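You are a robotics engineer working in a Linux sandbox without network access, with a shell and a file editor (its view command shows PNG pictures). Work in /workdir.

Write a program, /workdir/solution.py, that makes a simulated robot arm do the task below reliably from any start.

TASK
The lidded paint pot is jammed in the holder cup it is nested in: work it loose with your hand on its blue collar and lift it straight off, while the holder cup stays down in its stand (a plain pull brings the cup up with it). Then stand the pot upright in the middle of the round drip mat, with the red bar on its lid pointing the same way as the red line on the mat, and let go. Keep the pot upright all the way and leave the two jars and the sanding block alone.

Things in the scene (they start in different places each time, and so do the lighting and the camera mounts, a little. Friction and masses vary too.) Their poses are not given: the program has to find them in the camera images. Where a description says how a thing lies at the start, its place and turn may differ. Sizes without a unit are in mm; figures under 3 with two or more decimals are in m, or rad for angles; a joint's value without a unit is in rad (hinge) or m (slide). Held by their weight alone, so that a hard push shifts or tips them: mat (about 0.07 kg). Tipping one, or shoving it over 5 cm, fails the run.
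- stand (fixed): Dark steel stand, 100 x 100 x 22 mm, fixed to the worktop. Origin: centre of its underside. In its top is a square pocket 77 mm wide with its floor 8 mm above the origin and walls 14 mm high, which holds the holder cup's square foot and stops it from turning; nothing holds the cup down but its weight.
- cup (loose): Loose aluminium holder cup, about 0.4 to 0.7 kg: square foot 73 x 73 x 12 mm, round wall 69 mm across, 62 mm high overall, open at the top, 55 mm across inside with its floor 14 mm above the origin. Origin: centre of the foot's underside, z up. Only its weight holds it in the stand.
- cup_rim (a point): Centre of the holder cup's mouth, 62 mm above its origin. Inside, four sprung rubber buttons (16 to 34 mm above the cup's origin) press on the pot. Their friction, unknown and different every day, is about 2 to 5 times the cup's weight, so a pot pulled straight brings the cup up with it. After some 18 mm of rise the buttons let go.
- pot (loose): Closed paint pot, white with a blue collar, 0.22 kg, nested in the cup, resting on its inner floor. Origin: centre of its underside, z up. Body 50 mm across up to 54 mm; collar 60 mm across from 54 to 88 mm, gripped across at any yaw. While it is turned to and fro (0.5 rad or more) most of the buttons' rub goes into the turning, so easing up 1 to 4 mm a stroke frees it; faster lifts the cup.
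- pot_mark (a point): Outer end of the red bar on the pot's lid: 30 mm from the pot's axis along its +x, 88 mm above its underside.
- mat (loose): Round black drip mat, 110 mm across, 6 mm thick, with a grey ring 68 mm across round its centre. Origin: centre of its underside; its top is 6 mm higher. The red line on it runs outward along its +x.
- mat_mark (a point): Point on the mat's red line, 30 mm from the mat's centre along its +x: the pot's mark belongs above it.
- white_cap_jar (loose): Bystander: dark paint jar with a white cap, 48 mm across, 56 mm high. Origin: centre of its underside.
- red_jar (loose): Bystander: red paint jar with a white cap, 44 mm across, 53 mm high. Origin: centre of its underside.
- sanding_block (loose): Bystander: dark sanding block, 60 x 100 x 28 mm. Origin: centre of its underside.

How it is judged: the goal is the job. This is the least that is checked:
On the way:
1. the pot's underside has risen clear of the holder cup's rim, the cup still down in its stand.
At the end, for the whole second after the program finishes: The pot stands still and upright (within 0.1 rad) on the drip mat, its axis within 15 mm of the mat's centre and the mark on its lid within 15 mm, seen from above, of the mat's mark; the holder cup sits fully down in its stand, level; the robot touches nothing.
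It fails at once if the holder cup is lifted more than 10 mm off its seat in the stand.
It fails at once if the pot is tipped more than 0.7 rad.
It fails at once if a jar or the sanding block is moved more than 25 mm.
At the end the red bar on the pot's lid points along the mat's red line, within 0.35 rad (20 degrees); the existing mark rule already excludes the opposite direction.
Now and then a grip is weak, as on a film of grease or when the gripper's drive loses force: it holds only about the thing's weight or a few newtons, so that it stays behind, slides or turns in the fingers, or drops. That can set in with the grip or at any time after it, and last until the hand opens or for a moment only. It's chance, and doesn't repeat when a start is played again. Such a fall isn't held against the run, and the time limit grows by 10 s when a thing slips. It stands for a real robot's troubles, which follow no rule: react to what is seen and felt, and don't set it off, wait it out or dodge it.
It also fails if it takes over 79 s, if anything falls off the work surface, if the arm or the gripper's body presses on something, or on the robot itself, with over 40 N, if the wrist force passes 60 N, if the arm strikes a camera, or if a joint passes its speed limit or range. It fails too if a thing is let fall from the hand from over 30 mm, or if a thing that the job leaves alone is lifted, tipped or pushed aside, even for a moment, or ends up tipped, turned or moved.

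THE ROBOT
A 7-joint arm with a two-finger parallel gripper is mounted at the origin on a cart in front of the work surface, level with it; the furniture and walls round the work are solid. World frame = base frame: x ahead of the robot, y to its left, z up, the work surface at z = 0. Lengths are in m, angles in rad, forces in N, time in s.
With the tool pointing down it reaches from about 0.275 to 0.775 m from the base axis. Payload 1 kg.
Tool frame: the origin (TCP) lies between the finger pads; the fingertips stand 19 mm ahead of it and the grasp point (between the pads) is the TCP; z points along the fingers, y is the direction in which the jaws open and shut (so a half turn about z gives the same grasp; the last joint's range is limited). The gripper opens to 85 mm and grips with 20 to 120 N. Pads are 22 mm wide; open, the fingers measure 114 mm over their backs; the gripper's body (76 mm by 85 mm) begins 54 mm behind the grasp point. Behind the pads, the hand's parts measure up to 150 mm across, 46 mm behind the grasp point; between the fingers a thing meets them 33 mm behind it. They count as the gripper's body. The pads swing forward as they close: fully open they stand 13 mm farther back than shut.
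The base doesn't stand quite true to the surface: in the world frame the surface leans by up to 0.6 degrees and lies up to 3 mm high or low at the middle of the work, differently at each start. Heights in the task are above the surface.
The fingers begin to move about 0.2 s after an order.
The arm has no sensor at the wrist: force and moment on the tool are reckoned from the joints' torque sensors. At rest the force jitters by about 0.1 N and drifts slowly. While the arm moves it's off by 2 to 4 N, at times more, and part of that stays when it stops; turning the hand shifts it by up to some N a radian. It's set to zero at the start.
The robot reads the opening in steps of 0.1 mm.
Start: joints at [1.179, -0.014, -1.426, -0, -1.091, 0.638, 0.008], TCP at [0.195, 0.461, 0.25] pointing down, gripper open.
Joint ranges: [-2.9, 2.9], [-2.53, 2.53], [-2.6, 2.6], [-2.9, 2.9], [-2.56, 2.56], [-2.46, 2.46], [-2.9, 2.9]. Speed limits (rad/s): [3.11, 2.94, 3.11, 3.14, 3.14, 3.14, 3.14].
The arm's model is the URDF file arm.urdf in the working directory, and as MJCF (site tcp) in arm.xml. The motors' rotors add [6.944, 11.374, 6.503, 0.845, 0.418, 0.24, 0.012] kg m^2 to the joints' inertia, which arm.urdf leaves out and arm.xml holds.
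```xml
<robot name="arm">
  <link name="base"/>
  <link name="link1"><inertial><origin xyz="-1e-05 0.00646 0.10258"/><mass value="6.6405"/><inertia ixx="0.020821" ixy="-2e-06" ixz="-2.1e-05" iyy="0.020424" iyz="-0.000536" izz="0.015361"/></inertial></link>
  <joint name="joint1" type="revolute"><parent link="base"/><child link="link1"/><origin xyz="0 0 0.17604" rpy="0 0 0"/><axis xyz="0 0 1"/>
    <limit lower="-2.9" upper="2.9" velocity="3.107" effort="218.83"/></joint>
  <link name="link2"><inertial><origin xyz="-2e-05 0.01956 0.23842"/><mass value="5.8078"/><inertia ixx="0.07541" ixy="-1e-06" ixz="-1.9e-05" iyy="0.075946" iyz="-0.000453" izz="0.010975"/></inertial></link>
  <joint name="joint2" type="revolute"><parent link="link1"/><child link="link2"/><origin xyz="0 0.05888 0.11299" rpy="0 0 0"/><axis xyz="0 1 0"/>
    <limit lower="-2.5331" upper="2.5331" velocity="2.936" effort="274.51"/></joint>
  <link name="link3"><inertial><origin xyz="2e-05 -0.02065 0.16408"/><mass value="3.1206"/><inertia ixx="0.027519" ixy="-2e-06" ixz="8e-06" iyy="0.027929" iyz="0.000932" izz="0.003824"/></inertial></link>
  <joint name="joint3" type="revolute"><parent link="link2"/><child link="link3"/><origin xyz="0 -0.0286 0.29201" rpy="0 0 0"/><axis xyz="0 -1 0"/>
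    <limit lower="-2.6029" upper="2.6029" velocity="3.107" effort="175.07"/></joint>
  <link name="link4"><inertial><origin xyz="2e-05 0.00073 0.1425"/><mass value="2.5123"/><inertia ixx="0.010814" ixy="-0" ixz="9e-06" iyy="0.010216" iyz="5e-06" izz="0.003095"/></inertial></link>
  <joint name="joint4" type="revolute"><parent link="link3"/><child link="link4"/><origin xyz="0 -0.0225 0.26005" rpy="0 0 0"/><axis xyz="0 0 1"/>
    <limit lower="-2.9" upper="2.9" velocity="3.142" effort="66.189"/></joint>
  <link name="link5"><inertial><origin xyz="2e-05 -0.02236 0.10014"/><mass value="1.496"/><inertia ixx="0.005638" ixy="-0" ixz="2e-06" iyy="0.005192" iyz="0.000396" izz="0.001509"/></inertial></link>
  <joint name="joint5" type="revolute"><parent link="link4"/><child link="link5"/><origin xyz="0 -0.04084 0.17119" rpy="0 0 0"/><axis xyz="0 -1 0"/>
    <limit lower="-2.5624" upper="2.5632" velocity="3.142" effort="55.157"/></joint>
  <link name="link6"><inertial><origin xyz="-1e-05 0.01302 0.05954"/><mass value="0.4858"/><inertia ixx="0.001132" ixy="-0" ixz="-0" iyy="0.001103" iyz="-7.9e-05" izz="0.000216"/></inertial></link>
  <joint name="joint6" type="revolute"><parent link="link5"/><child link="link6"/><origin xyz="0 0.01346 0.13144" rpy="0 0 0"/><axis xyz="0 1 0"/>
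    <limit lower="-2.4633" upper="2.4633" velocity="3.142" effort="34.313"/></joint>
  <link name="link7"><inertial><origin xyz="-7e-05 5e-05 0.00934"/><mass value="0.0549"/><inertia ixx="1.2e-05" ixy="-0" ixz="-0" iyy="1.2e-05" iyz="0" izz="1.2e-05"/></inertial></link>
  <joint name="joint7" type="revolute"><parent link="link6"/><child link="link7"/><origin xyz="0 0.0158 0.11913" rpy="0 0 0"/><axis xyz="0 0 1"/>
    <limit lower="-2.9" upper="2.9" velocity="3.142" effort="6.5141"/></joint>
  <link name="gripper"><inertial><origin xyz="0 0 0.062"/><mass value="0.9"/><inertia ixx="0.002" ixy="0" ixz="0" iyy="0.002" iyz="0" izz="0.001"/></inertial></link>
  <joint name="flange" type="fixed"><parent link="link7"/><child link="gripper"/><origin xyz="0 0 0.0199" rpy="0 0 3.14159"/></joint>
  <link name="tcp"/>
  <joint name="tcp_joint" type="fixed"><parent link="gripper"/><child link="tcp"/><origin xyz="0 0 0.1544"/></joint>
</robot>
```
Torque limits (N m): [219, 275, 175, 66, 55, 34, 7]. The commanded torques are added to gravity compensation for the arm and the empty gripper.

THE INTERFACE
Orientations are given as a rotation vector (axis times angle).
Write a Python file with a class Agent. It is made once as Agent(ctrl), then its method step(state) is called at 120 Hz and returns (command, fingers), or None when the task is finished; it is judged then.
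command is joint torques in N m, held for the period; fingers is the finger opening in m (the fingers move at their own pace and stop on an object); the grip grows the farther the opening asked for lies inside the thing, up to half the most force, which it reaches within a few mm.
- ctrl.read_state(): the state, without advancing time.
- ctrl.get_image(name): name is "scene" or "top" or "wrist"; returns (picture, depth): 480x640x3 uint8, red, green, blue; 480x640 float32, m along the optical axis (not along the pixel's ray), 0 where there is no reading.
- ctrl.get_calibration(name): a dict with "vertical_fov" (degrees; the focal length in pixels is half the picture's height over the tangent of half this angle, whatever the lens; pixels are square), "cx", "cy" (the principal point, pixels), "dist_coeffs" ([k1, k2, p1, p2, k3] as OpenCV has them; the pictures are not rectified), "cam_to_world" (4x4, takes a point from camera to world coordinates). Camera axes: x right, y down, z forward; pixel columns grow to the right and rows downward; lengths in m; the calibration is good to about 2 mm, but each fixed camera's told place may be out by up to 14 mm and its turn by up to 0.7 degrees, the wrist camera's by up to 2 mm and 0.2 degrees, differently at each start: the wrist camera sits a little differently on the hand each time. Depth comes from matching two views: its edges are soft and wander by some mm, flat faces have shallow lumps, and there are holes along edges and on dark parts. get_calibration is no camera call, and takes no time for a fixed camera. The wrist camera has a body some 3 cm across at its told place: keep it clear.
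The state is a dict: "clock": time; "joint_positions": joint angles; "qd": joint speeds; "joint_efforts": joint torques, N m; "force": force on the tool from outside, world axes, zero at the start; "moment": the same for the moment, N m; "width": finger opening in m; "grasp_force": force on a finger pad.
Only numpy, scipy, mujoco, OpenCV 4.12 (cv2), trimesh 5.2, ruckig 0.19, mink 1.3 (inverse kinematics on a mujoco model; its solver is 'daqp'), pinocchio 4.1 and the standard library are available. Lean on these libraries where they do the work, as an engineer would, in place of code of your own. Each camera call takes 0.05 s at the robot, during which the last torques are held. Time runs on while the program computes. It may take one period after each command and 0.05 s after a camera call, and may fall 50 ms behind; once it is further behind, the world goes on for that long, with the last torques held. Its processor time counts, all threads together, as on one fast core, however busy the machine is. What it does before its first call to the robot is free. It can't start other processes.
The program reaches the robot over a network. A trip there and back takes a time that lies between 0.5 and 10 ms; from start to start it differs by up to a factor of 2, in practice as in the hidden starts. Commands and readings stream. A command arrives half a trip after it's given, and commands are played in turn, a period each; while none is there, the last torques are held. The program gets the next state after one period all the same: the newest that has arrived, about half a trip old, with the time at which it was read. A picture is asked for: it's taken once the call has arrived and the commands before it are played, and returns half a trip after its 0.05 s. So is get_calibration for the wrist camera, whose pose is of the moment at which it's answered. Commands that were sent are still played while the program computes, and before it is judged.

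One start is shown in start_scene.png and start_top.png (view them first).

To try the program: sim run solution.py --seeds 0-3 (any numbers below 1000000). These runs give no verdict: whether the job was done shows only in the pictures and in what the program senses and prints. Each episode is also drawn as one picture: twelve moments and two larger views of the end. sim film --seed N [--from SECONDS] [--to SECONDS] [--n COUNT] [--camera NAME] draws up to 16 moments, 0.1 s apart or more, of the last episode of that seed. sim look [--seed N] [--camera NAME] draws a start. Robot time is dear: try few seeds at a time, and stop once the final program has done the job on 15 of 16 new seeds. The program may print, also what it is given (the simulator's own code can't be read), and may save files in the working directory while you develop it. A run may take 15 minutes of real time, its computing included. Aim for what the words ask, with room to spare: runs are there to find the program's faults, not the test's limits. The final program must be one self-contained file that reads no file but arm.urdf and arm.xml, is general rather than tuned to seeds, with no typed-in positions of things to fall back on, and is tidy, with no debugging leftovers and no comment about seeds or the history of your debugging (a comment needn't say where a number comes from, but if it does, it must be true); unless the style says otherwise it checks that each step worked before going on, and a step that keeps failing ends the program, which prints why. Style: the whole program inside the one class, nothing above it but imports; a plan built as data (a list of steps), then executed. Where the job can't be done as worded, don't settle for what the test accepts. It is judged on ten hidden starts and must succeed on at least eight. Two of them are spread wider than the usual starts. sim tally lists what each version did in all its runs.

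View /workdir/start_scene.png

View /workdir/start_top.png

```bash
cd /workdir; ls -la; cat arm.xml; sim --help; sim run --help; nproc
```

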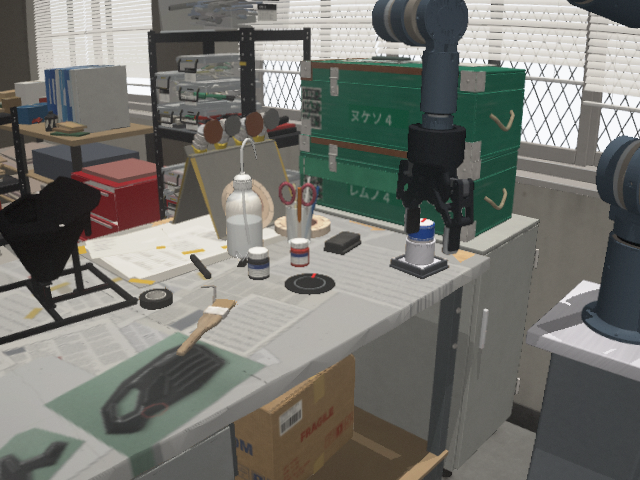

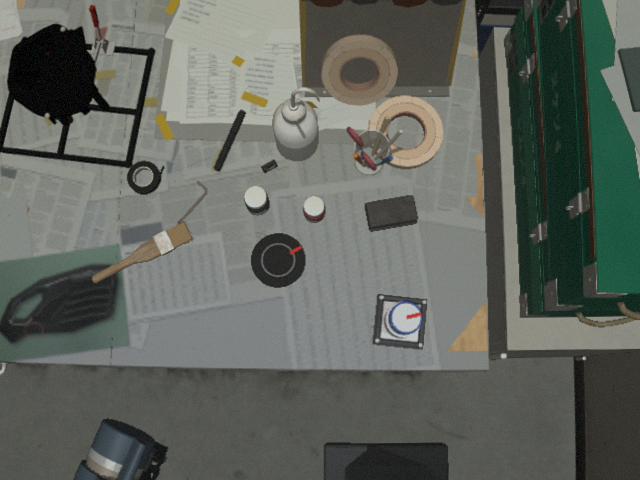

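```text
total 972
drwxr-xr-x  3 agent agent   4096 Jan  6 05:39 .
drwxr-xr-x 23 root  root    4096 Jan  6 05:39 ..
-rw-r--r--  1 agent agent   3490 Jan  1  1970 arm.urdf
-rw-r--r--  1 agent agent   2422 Jan  1  1970 arm.xml
drwxr-xr-x  2 agent agent   4096 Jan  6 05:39 pics
-rw-r--r--  1 agent agent 469283 Jan  1  1970 start_scene.png
-rw-r--r--  1 agent agent 499870 Jan  1  1970 start_top.png
<mujoco model="arm">
  <compiler angle="radian" eulerseq="XYZ"/>
  <worldbody>
    <body name="link1" pos="0 0 0.17604" euler="0 0 0">
      <joint name="joint1" axis="0 0 1" range="-2.9 2.9" armature="6.94"/>
      <inertial pos="-1e-05 0.00646 0.10258" mass="6.6405" fullinertia="0.020821 0.020424 0.015361 -2e-06 -2.1e-05 -0.000536"/>
      <body name="link2" pos="0 0.05888 0.11299" euler="0 0 0">
        <joint name="joint2" axis="0 1 0" range="-2.5331 2.5331" armature="11.4"/>
        <inertial pos="-2e-05 0.01956 0.23842" mass="5.8078" fullinertia="0.07541 0.075946 0.010975 -1e-06 -1.9e-05 -0.000453"/>
        <body name="link3" pos="0 -0.0286 0.29201" euler="0 0 0">
          <joint name="joint3" axis="0 -1 0" range="-2.6029 2.6029" armature="6.5"/>
          <inertial pos="2e-05 -0.02065 0.16408" mass="3.1206" fullinertia="0.027519 0.027929 0.003824 -2e-06 8e-06 0.000932"/>
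          <body name="link4" pos="0 -0.0225 0.26005" euler="0 0 0">
            <joint name="joint4" axis="0 0 1" range="-2.9 2.9" armature="0.845"/>
            <inertial pos="2e-05 0.00073 0.1425" mass="2.5123" fullinertia="0.010814 0.010216 0.003095 -0 9e-06 5e-06"/>
            <body name="link5" pos="0 -0.04084 0.17119" euler="0 0 0">
              <joint name="joint5" axis="0 -1 0" range="-2.5624 2.5632" armature="0.418"/>
              <inertial pos="2e-05 -0.02236 0.10014" mass="1.496" fullinertia="0.005638 0.005192 0.001509 -0 2e-06 0.000396"/>
              <body name="link6" pos="0 0.01346 0.13144" euler="0 0 0">
                <joint name="joint6" axis="0 1 0" range="-2.4633 2.4633" armature="0.24"/>
                <inertial pos="-1e-05 0.01302 0.05954" mass="0.4858" fullinertia="0.001132 0.001103 0.000216 -0 -0 -7.9e-05"/>
                <body name="link7" pos="0 0.0158 0.11913" euler="0 0 0">
                  <joint name="joint7" axis="0 0 1" range="-2.9 2.9" armature="0.0121"/>
                  <inertial pos="-7e-05 5e-05 0.00934" mass="0.0549" fullinertia="1.2e-05 1.2e-05 1.2e-05 -0 -0 0"/>
                  <body name="gripper" pos="0 0 0.0199" euler="0 0 3.14159">
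                    <inertial pos="0 0 0.062" mass="0.9" diaginertia="0.002 0.002 0.001"/>
                    <site name="tcp" pos="0 0 0.1544"/>
                  </body>
                </body>
              </body>
            </body>
          </body>
        </body>
      </body>
    </body>
  </worldbody>
</mujoco>usage: sim [-h] {run,look,film,tally} ...

positional arguments:
  {run,look,film,tally}

options:
  -h, --help            show this help message and exit
usage: sim run [-h] [--seeds SEEDS] [--film] program

positional arguments:
  program

options:
  -h, --help     show this help message and exit
  --seeds SEEDS
  --film
4
```

```bash
cd /workdir; mkdir -p dev; cat > dev/probe.py <<'E'
import numpy as np, pickle, time, os
class Agent:
    def __init__(s, ctrl):
        s.c=ctrl; d={}
        d['state']=ctrl.read_state()
        for n in ('top','scene','wrist'):
            d[n]=(*ctrl.get_image(n), ctrl.get_calibration(n))
            print(n,d[n][2])
        print(d['state'], ctrl.read_state())
        i=0
        while os.path.exists(f'dev/p{i}.pkl'): i+=1
        pickle.dump(d,open(f'dev/p{i}.pkl','wb'))
    def step(s,st): return None
E
sim run dev/probe.py --seeds 0; ls dev pics; sim look --help; sim film --help
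```

```text
seed 0: ran (1.48 s)
  peaks (forces smoothed over 0.04 s; joint_speed as a share of its limit): {'wrist_N': 0.03, 'joint_speed': 0.0}
  printed:
    top {'vertical_fov': 37.22146969497416, 'cx': 324.18814733512966, 'cy': 246.54378635564188, 'dist_coeffs': array([-0.17440346,  0.        ,  0.        ,  0.        ,  0.        ]), 'cam_to_world': array([[-0.00309641, -0.9839501 ,  0.17841694,  0.38259823],
           [-0.99998776,  0.00373526,  0.00324486,  0.21299814],
           [-0.00385921, -0.17840471, -0.98394963,  1.39022553],
           [ 0.        ,  0.        ,  0.        ,  1.        ]])}
    scene {'vertical_fov': 43.47523388765116, 'cx': 326.00002924725135, 'cy': 241.84550460574945, 'dist_coeffs': array([-0.19720336,  0.        ,  0.        ,  0.        ,  0.        ]), 'cam_to_world': array([[-0.78271214, -0.18994179,  0.59269201, -0.19701446],
           [-0.62172131,  0.28254689, -0.73049974,  1.13210496],
           [-0.02871086, -0.94026027, -0.33924374,  0.52631885],
           [ 0.        ,  0.        ,  0.        ,  1.        ]])}
    wrist {'vertical_fov': 71.63862663790076, 'cx': 325.61724667764213, 'cy': 240.28981122242368, 'dist_coeffs': array([-0.03201006,  0.        ,  0.        ,  0.        ,  0.        ]), 'cam_to_world': array([[ 9.20864356e-01, -3.68565609e-01, -1.27154351e-01,
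             2.05626179e-01],
           [-3.89882034e-01, -8.71277523e-01, -2.98106487e-01,
             5.47279770e-01],
           [-9.14928678e-04,  3.24090835e-01, -9.46025525e-01,
             3.73121409e-01],
           [ 0.00000000e+00,  0.00000000e+00,  0.00000000e+00,
             1.00000000e+00]])}
    {'clock': 0.0, 'joint_positions': array([ 1.17859603e+00, -1.37519014e-02, -1.42676552e+00,  5.85527200e-05,
           -1.09149552e+00,  6.38385132e-01,  7.60938557e-03]), 'qd': array([-1.17997174e-03, -4.89144111e-04, -9.72884639e-04, -3.85703514e-05,
            5.54817023e-04,  1.80652210e-03,  1.80116805e-04]), 'joint_efforts': array([-9.47961639e-02, -2.85886989e+01,  2.89795916e+01, -1.08593255e+00,
            1.92277417e+00,  1.58500228e-02,  4.49563389e-02]), 'force': array([0., 0., 0.]), 'moment': array([-0.00178847, -0.00115685, -0.00269015]), 'grasp_force': 0.0, 'width': 0.085384} {'clock': 0.1833, 'joint_positions': array([ 1.17860141e+00, -1.37434318e-02, -1.42677637e+00,  5.26639164e-05,
           -1.09149372e+00,  6.38389466e-01,  7.59208000e-03]), 'qd': array([ 0.00035779,  0.00091712,  0.00043921,  0.00064923, -0.00014075,
            0.00018019, -0.00034442]), 'joint_efforts': array([-4.58227323e-02, -2.86819730e+01,  2.89659388e+01, -1.13504191e+00,
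            2.02572433e+00, -5.84961059e-02, -1.91187074e-02]), 'force': array([0.02865797, 0.03276129, 0.00593186]), 'moment': array([-0.00835899,  0.00160182, -0.00232715]), 'grasp_force': 0.0, 'width': 0.085384}
1 run
dev:
p0.pkl
probe.py

pics:
usage: sim look [-h] [--seed SEED] [--camera CAMERA]

options:
  -h, --help       show this help message and exit
  --seed SEED
  --camera CAMERA
usage: sim film [-h] [--seed SEED] [--from START] [--to STOP] [--n N]
                [--camera CAMERA]

options:
  -h, --help       show this help message and exit
  --seed SEED
  --from START
  --to STOP
  --n N
  --camera CAMERA
```

```bash
cd /workdir; for s in 1 2 3 4 5 6 7 8; do sim look --seed $s --camera top; done; ls pics; cat > dev/v.py <<'E'
import pickle,numpy as np,cv2,mujoco
d=pickle.load(open('dev/p0.pkl','rb'))
rows=[]
for n in ('top','wrist'):
    im,de,c=d[n]
    lo,hi=np.percentile(de[de>0],[2,80])
    dv=cv2.applyColorMap(np.clip((de-lo)/(hi-lo)*255,0,255).astype('u1'),cv2.COLORMAP_TURBO); dv[de==0]=0
    rows.append(np.hstack([im[...,::-1],dv]))
cv2.imwrite('dev/a.png',np.vstack(rows))
m=mujoco.MjModel.from_xml_path('arm.xml');D=mujoco.MjData(m);D.qpos[:]=d['state']['joint_positions'];mujoco.mj_forward(m,D)
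T=np.eye(4);T[:3,:3]=D.site_xmat[0].reshape(3,3);T[:3,3]=D.site_xpos[0]
np.set_printoptions(precision=4,suppress=True)
print(T);print(np.linalg.inv(T)@d['wrist'][2]['cam_to_world'])
E
python dev/v.py
```

View /workdir/dev/a.png

```text
picture: /workdir/pics/look_1.png
picture: /workdir/pics/look_2.png
picture: /workdir/pics/look_3.png
picture: /workdir/pics/look_4.png
picture: /workdir/pics/look_5.png
picture: /workdir/pics/look_6.png
picture: /workdir/pics/look_7.png
picture: /workdir/pics/look_8.png
look_1.png
look_2.png
look_3.png
look_4.png
look_5.png
look_6.png
look_7.png
look_8.png
[[ 0.3892  0.9211 -0.0006  0.1945]
 [ 0.9211 -0.3892 -0.0012  0.4603]
 [-0.0013 -0.     -1.      0.2497]
 [ 0.      0.      0.      1.    ]]
[[-0.0007 -0.9464 -0.3229  0.0843]
 [ 1.     -0.0004 -0.001  -0.0236]
 [ 0.0009 -0.3229  0.9464 -0.1235]
 [ 0.      0.      0.      1.    ]]
```

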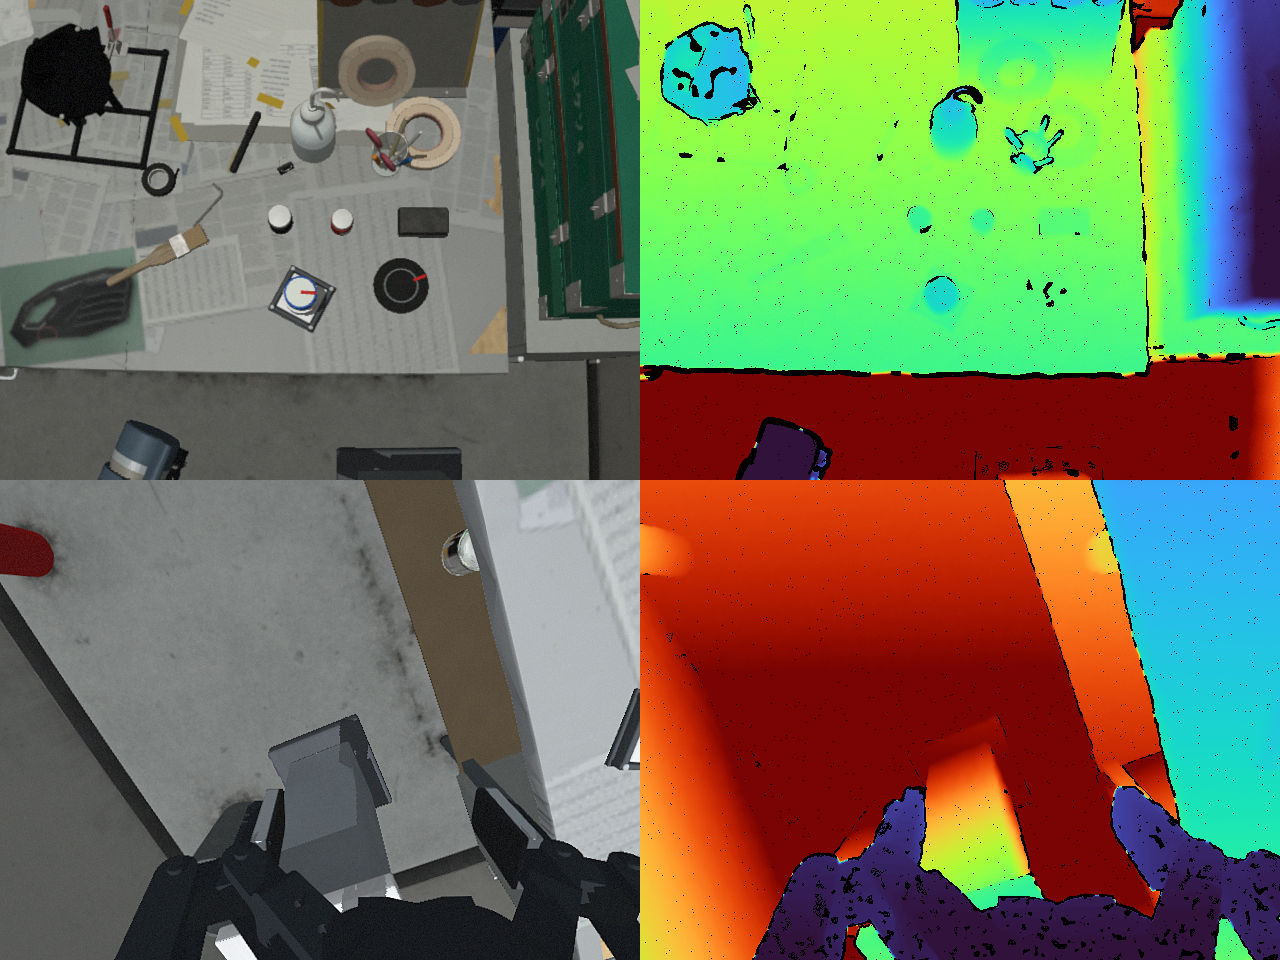

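```bash
cd /workdir; python -c "
import cv2,numpy as np
ims=[cv2.resize(cv2.imread(f'pics/look_{i}.png')[130:400,180:540],None,fx=1.3,fy=1.3) for i in range(1,9)]
cv2.imwrite('dev/a.png',np.vstack([np.hstack(ims[:4]),np.hstack(ims[4:])]))"
```

View /workdir/dev/a.png

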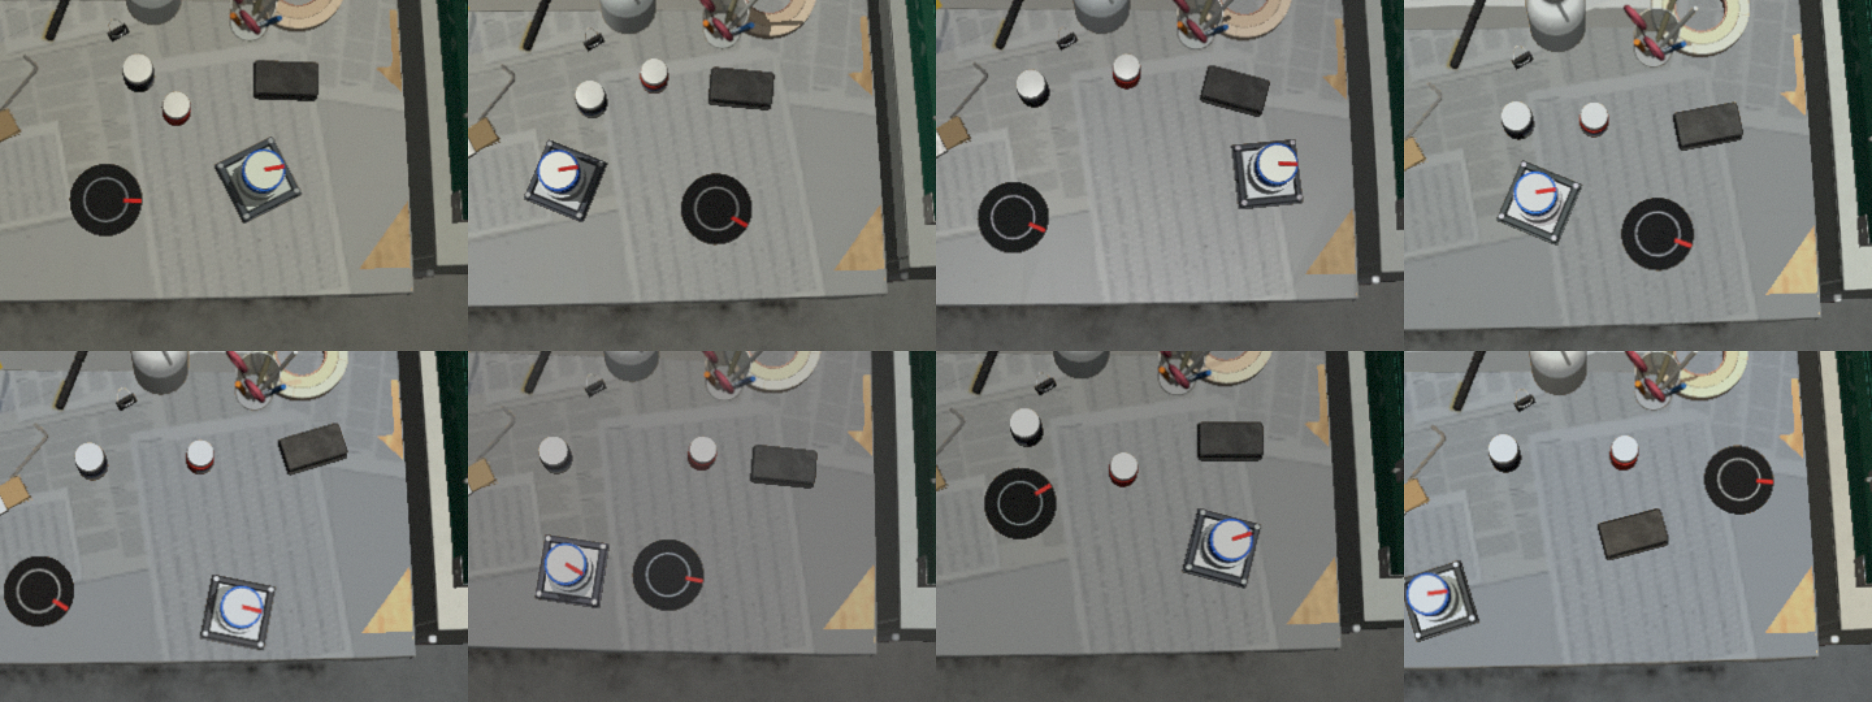

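```bash
cd /workdir; cat > dev/probe2.py <<'E'
import numpy as np, pickle, time, os, cv2, mujoco, mink
from ruckig import Ruckig, InputParameter, Trajectory, Synchronization
class Agent:
    DT=1/120
    def __init__(s, ctrl):
        s.ctrl=ctrl
        s.model=mujoco.MjModel.from_xml_path('arm.xml'); s.model.opt.gravity[:]=0
        s.data=mujoco.MjData(s.model)
        s.ik=mink.Configuration(s.model)
        s.task=mink.FrameTask('tcp','site',1.,0.3)
        s.post=mink.PostureTask(s.model,[1e-4,1e-3,1e-3,1e-2,1e-3,1e-3,1e-4],gain=0.02)
        s.st=ctrl.read_state()
        q=s.st['joint_positions']; s.ik.update(q); s.post.set_target(q)
        s.q=q.copy(); s.qd=np.zeros(7); s.qdd=np.zeros(7); s.I=np.zeros(7)
        s.goal=s.pose(); s.fing=0.085; s.log=[]; s.shots=[]
        s.run=s.main()
    def T(s):
        s.data.qpos[:]=s.st['joint_positions']; mujoco.mj_kinematics(s.model,s.data)
        T=np.eye(4);T[:3,:3]=s.data.site_xmat[0].reshape(3,3);T[:3,3]=s.data.site_xpos[0];return T
    def pose(s):
        T=s.T(); return np.r_[T[:3,3],np.arctan2(T[1,0],T[0,0])]
    def move(s,to,v=(.3,1.5),a=(.8,5)):
        i=InputParameter(4);i.current_position=list(s.goal);i.target_position=list(to)
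        i.max_velocity=[v[0]]*3+[v[1]];i.max_acceleration=[a[0]]*3+[a[1]];i.max_jerk=[a[0]*8]*3+[a[1]*8];i.synchronization=Synchronization.Phase
        tr=Trajectory(4);Ruckig(4).calculate(i,tr)
        for t in np.arange(s.DT,tr.duration+s.DT,s.DT):
            s.goal=np.array(tr.at_time(min(t,tr.duration))[0]); yield
    def wait(s,t):
        for _ in range(int(t/s.DT)): yield
    def shot(s,n,tag):
        r=(*s.ctrl.get_image(n),s.ctrl.get_calibration(n)); s.shots.append((tag,n,r,s.T(),s.st['clock'])); return r
    def main(s):
        im,de,c=s.shot('top','top')
        f=240/np.tan(np.radians(c['vertical_fov'])/2);K=np.array([[f,0,c['cx']],[0,f,c['cy']],[0,0,1]])
        def pts(mask):
            v,u=np.nonzero(mask&(de>0));r=cv2.undistortPoints(np.c_[u,v].astype('f4')[:,None],K,c['dist_coeffs'])[:,0]
            return (np.c_[r,np.ones(len(r))]*de[v,u][:,None])@c['cam_to_world'][:3,:3].T+c['cam_to_world'][:3,3]
        I=im.astype(int)
        P=pts((I[...,2]>I[...,0]+50));P=P[(P[:,2]>.05)&(P[:,2]<.14)&(P[:,0]<.7)&(P[:,1]>-.15)];pot=np.median(P,0)
        m=np.zeros((480,640),bool);m[280:292,395:407]=1;mat=np.median(pts(m),0);print(pot,mat)
        y0=np.arctan2(mat[1],mat[0])
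        yield from s.move([*mat[:2],.17,y0]); yield from s.wait(.4); s.shot('wrist','mat')
        y0=np.arctan2(pot[1],pot[0])
        for dy in (-.8,.8,0):
            yield from s.move([*pot[:2],.17,y0+dy]); yield from s.wait(.4); s.shot('wrist','pot')
        yield from s.move([*pot[:2],.14,y0]); yield from s.wait(.4); s.shot('wrist','pot')
        yield from s.move([*pot[:2],.17,y0],v=(.01,1)); yield from s.wait(.4)
        s.shot('top','top');s.shot('scene','scene')
        pickle.dump((s.log,s.shots),open('dev/r0.pkl','wb'))
    def step(s,st):
        s.st=st; t0=time.process_time()
        try: next(s.run)
        except StopIteration: return None
        R=mink.SO3.from_z_radians(s.goal[3])@mink.SO3.from_x_radians(np.pi)
        s.task.set_target(mink.SE3.from_rotation_and_translation(R,s.goal[:3]))
        v=mink.solve_ik(s.ik,[s.task,s.post],s.DT,'daqp',damping=1e-9); s.ik.integrate_inplace(v,s.DT)
        qdd=np.clip((v-s.qd)/s.DT,-15,15); s.qd=v; s.q=s.ik.q
        d=s.data;d.qpos[:]=st['joint_positions'];d.qvel[:]=st['qd'];mujoco.mj_forward(s.model,d)
        M=np.zeros((7,7));mujoco.mj_fullM(s.model,d,M) if False else None
        e=s.q-s.qd*s.DT*1.5-st['joint_positions']; w=np.array([22,22,22,25,25,25,28.])
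        s.I+=e*s.DT
        acc=qdd+w*w*(e+4*s.I)+1.6*w*(s.qd-st['qd']); tau=np.zeros(7); mujoco.mj_mulM(s.model,d,tau,acc); tau+=d.qfrc_bias
        s.log.append(dict(st,goal=s.goal.copy(),pose=s.pose(),q=s.q.copy(),vd=s.qd.copy(),tau=tau,cpu=time.process_time()-t0))
        return tau,s.fing
E
sim run dev/probe2.py --seeds 0; python -c "import matplotlib; print(matplotlib.__version__)"
```

```text
seed 0: ran (13.3 s, 0.07 s of it while the program computed)
  peaks (forces smoothed over 0.04 s; joint_speed as a share of its limit): {'wrist_N': 4.84, 'joint_speed': 0.49}
  printed:
    [0.51572059 0.25793702 0.10752712] [0.5552591  0.0712234  0.01823841]
seed 0 drawn, picture: /workdir/pics/film_2_0.png
1 run
Traceback (most recent call last):
  File "<string>", line 1, in <module>
    import matplotlib; print(matplotlib.__version__)
    ^^^^^^^^^^^^^^^^^
ModuleNotFoundError: No module named 'matplotlib'
```

```bash
cd /workdir; cat > dev/plot.py <<'E'
import numpy as np,cv2
def plot(t,panels,fn='dev/b.png',W=1500,H=170):
    out=[]
    cols=[(0,0,220),(0,150,0),(220,0,0),(0,150,200),(200,0,200),(150,150,0),(0,0,0)]
    for name,y in panels.items():
        y=np.asarray(y,float).reshape(len(t),-1);im=np.full((H,W,3),255,'u1');lo,hi=y.min(),y.max()+1e-9
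        X=lambda t_:(70+(t_-t[0])/(t[-1]-t[0])*(W-80))
        for g in np.linspace(lo,hi,5):
            yy=int(H-15-(g-lo)/(hi-lo)*(H-30));cv2.line(im,(70,yy),(W,yy),(220,)*3);cv2.putText(im,f'{g:.3g}',(0,yy+4),0,.4,(0,0,0))
        for g in range(int(t[0])+1,int(t[-1])+1):
            cv2.line(im,(int(X(g)),0),(int(X(g)),H),(230,)*3);cv2.putText(im,str(g),(int(X(g)),H-2),0,.35,(0,0,0))
        for k in range(y.shape[1]):
            cv2.polylines(im,[np.c_[X(t),H-15-(y[:,k]-lo)/(hi-lo)*(H-30)].astype('i4')],0,cols[k],1,cv2.LINE_AA)
        cv2.putText(im,name,(80,12),0,.5,(0,0,0));out.append(im)
    cv2.imwrite(fn,np.vstack(out))
E
cat > dev/v.py <<'E'
import pickle,numpy as np,cv2
from plot import plot
log,shots=pickle.load(open('dev/r0.pkl','rb'))
L={k:np.array([l[k] for l in log]) for k in log[0]}
plot(L['clock'],{'xyz err mm':(L['goal']-L['pose'])[:,:3]*1e3,'qerr':L['q']-L['joint_positions'],'qd':L['qd'],'tau':L['tau'],'force':L['force'],'moment':L['moment'],'cpu':L['cpu']})
W=[s for s in shots if s[1]=='wrist']
ims=[s[2][0][...,::-1] for s in W]
de=W[-1][2][1];dv=cv2.applyColorMap(np.clip((de-.1)/.2*255,0,255).astype('u1'),cv2.COLORMAP_TURBO); dv[de==0]=0
ims.append(dv)
cv2.imwrite('dev/a.png',np.vstack([np.hstack(ims[:3]),np.hstack(ims[3:])]))
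print(np.unique(np.round(np.diff(L['clock']),4),return_counts=True))
E
python dev/v.py
```

View /workdir/dev/a.png

View /workdir/dev/b.png

```text
(array([0.0083, 0.0084, 0.0667, 0.075 , 0.0833, 0.0834]), array([907, 453,   1,   2,   2,   1]))
```

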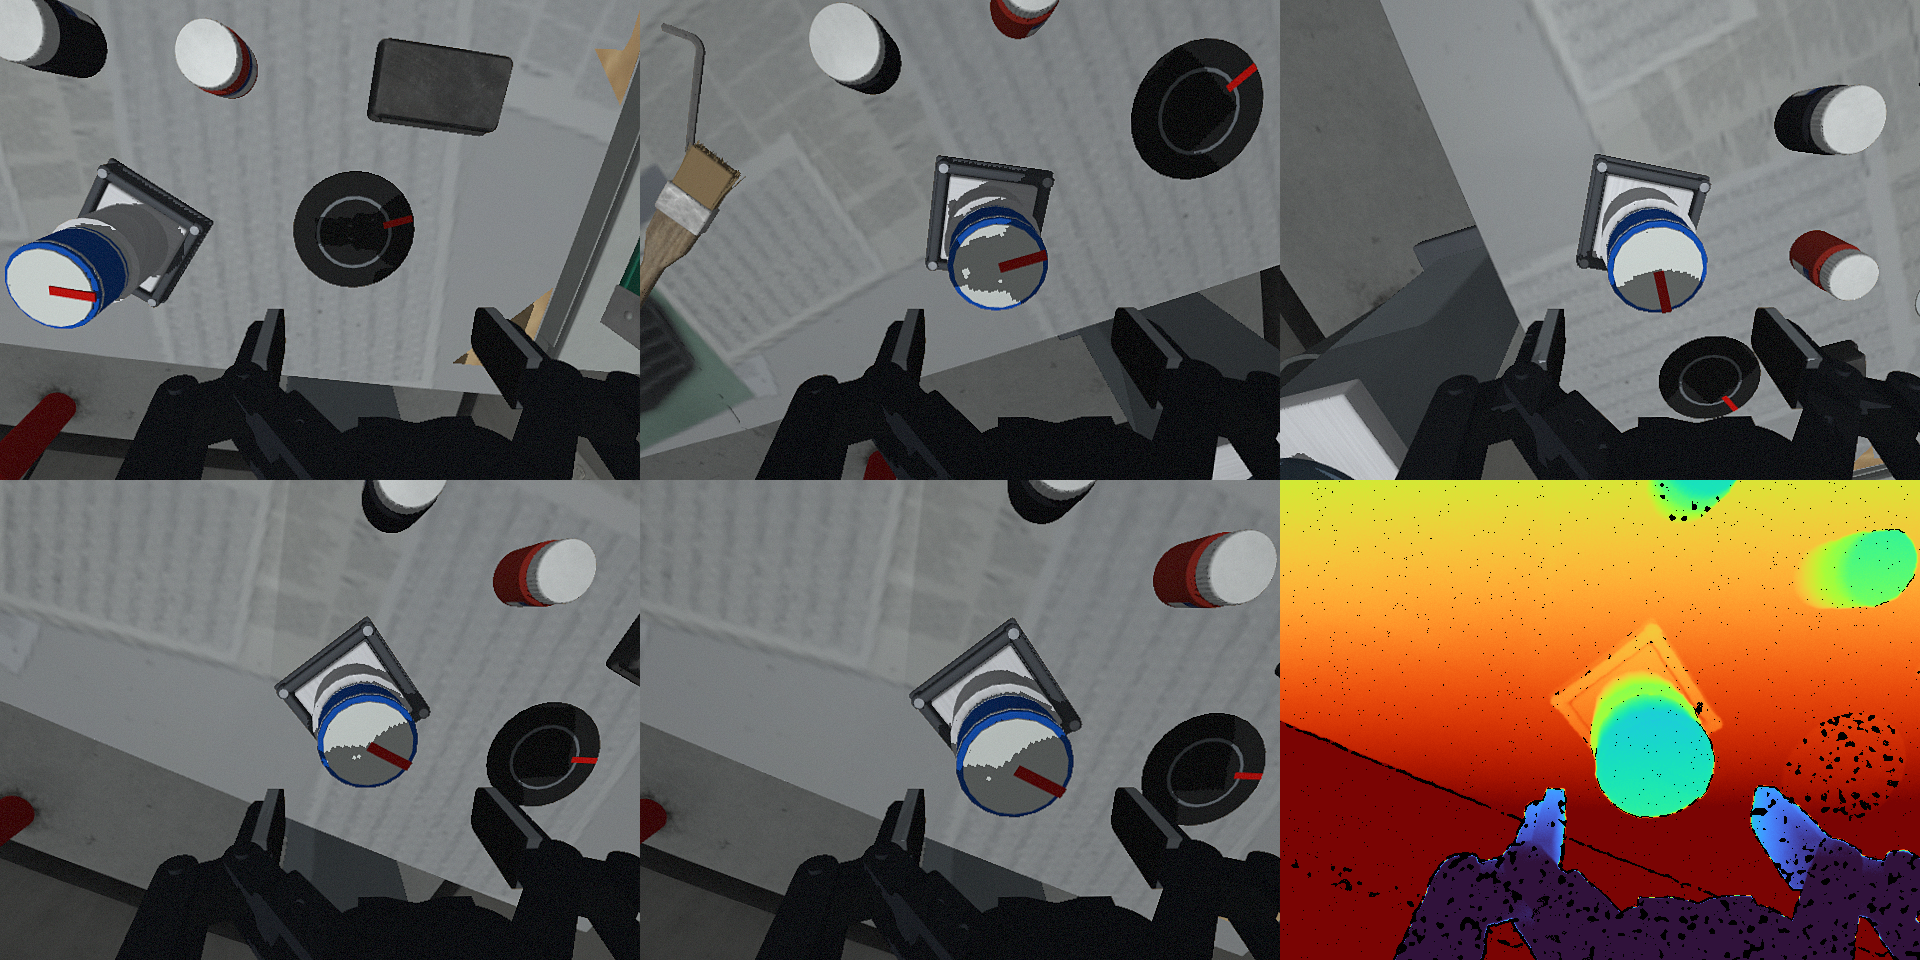

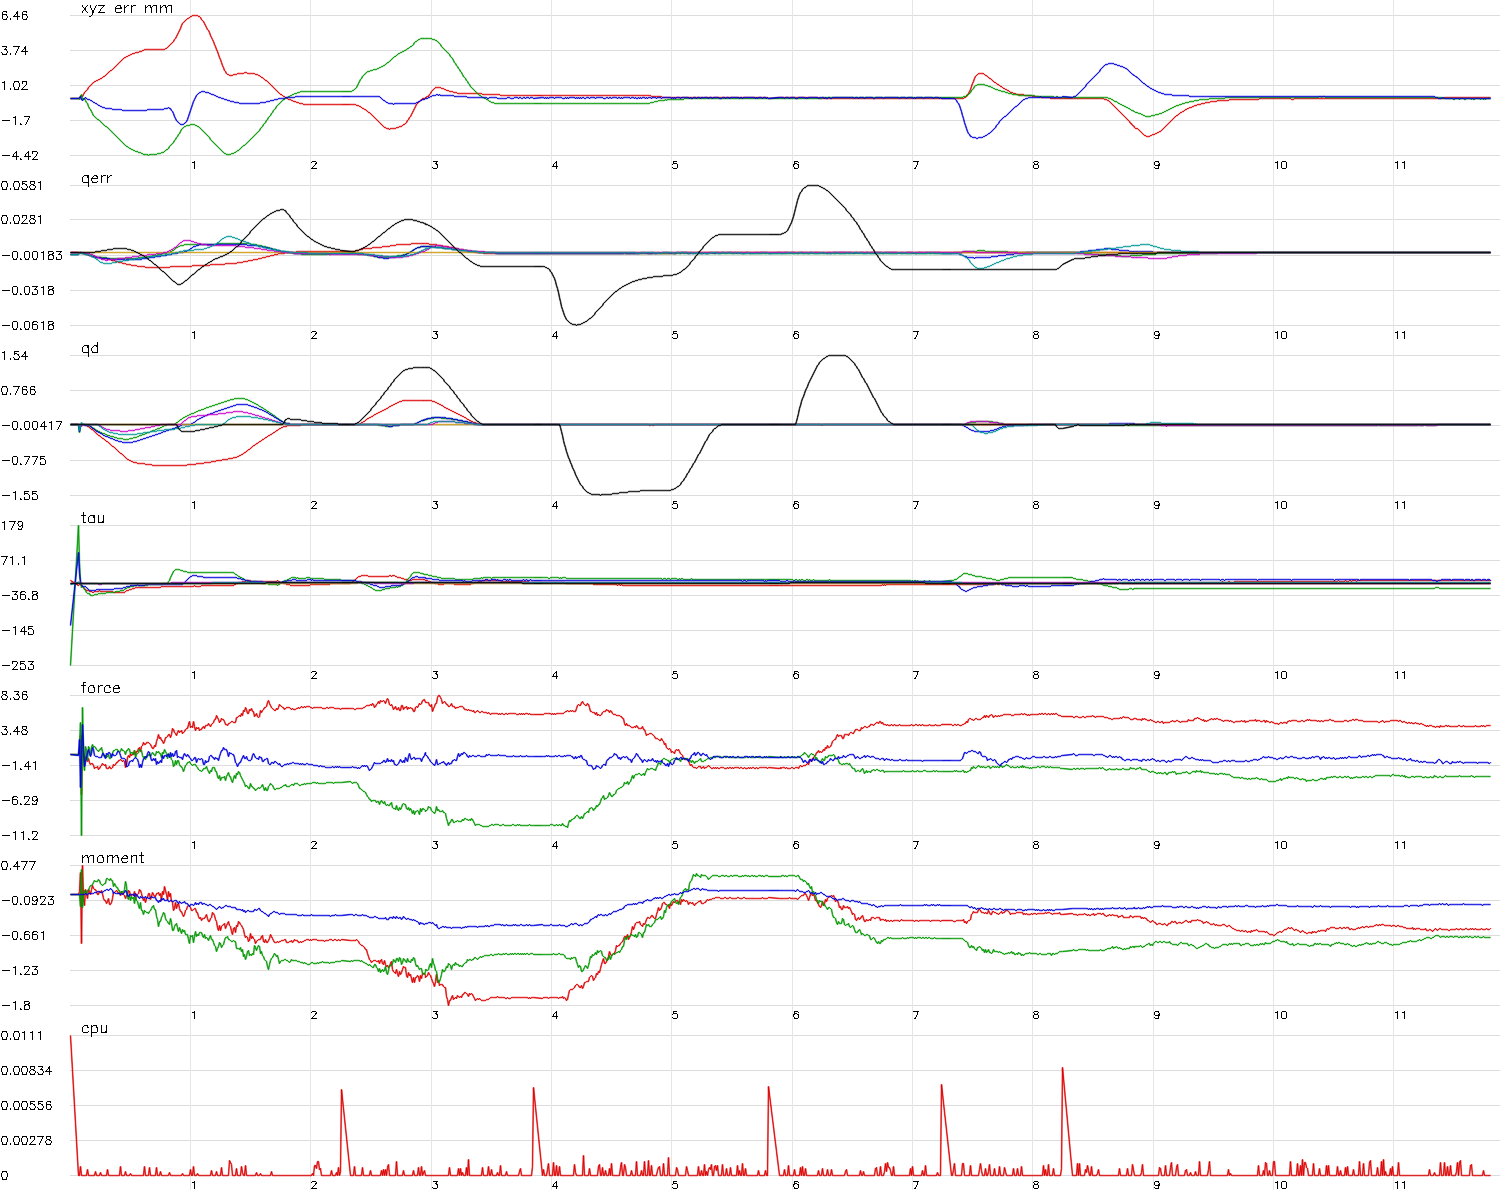

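```bash
cd /workdir; cat > dev/v2.py <<'E'
import pickle,numpy as np,cv2,mujoco
from scipy.signal import savgol_filter
np.set_printoptions(precision=4,suppress=True,linewidth=150)
log,shots=pickle.load(open('dev/r0.pkl','rb'))
L={k:np.array([l[k] for l in log]) for k in log[0]}
m=mujoco.MjModel.from_xml_path('arm.xml');m.opt.gravity[:]=0;d=mujoco.MjData(m)
qdd=savgol_filter(L['qd'],9,2,deriv=1,delta=1/120,axis=0);F=[]
for i in range(len(log)):
    d.qpos[:]=L['joint_positions'][i];d.qvel[:]=L['qd'][i];d.qacc[:]=qdd[i];mujoco.mj_inverse(m,d);F.append(L['tau'][max(i-2,0)]-d.qfrc_inverse)
F=np.array(F)
for j in range(7):
    k=(abs(L['qd'][:,j])>.015)&(L['clock']>.3)
    if k.sum()>10:
        A=np.c_[np.sign(L['qd'][k,j]),L['qd'][k,j],np.ones(k.sum())];x=np.linalg.lstsq(A,F[k,j],rcond=None)[0];print(j,x,np.std(A@x-F[k,j]))
def cloud(r):
    im,de,c=r;f=240/np.tan(np.radians(c['vertical_fov'])/2);K=np.array([[f,0,c['cx']],[0,f,c['cy']],[0,0,1]])
    v,u=np.mgrid[:480,:640];ray=cv2.undistortPoints(np.c_[u.ravel(),v.ravel()].astype('f4')[:,None],K,c['dist_coeffs'])[:,0]
    return ((np.c_[ray,np.ones(len(ray))]*de.reshape(-1,1))@c['cam_to_world'][:3,:3].T+c['cam_to_world'][:3,3]).reshape(480,640,3),K
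O=[]
for tag,n,r,T,t in shots:
    if n!='wrist':continue
    P,K=cloud(r);c=r[2];ctr=np.array([.515,.258])
    print((np.linalg.inv(T)@c['cam_to_world'])[:3,3])
    rr=np.linalg.norm(P[...,:2]-ctr,axis=2)
    for k in ((rr<.02)&(P[...,2]>.1),(rr>.08)&(rr<.2)&(abs(P[...,2])<.008)&(r[1]>0)):
        Q=P[k];A=np.c_[Q[:,:2]-ctr,np.ones(len(Q))];x=np.linalg.lstsq(A,Q[:,2],rcond=None)[0];print(tag,x,np.std(A@x-Q[:,2]))
    g=np.arange(-.06,.06,.0003);X,Y=np.meshgrid(g,g);W=np.c_[X.ravel()+ctr[0],Y.ravel()+ctr[1],np.full(X.size,.11)]
    C=(W-c['cam_to_world'][:3,3])@c['cam_to_world'][:3,:3];uv=cv2.projectPoints(C,np.zeros(3),np.zeros(3),K,c['dist_coeffs'])[0].reshape(*X.shape,2).astype('f4')
    O.append(cv2.remap(r[0],uv,None,cv2.INTER_LINEAR)[...,::-1])
cv2.imwrite('dev/a.png',np.hstack(O))
im=shots[-2][2][0][...,::-1];im2=shots[-1][2][0][...,::-1];cv2.imwrite('dev/b.png',np.hstack([im,im2]))
E
python dev/v2.py
```

View /workdir/dev/a.png

View /workdir/dev/b.png

```text
0 [7.4791 4.8325 0.0782] 0.38531918317120867
1 [17.1288 10.6899  0.117 ] 0.6571666429882814
2 [ 9.745   6.5613 -0.0285] 0.3216067461138624
4 [1.9714 0.7673 0.0013] 0.03134419996484728
5 [ 1.3291  0.4493 -0.0011] 0.01747300652866478
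6 [ 0.3467  0.2181 -0.0003] 0.004342702263134854
[ 0.0843 -0.0235 -0.1236]
mat [0.0178 0.0047 0.1154] 0.0006970578686993074
mat [0.006  0.0075 0.0057] 0.0009447046271828213
[ 0.0843 -0.0236 -0.1235]
pot [ 4.3829 -1.8524  0.1588] 0.0432027539814961
pot [0.0081 0.0078 0.0052] 0.001097649923029152
[ 0.0843 -0.0236 -0.1235]
pot [1.7175 4.3848 0.1586] 0.04391182659161988
pot [0.0035 0.0061 0.0052] 0.0009713538297707558
[ 0.0843 -0.0236 -0.1235]
pot [4.5467 1.797  0.1563] 0.04257296392007765
pot [0.0049 0.0079 0.0052] 0.0010361636186599385
[ 0.0842 -0.0239 -0.1236]
pot [3.1931 1.2653 0.1436] 0.034176285416621294
pot [0.0051 0.0082 0.0052] 0.0010070515266665128
```

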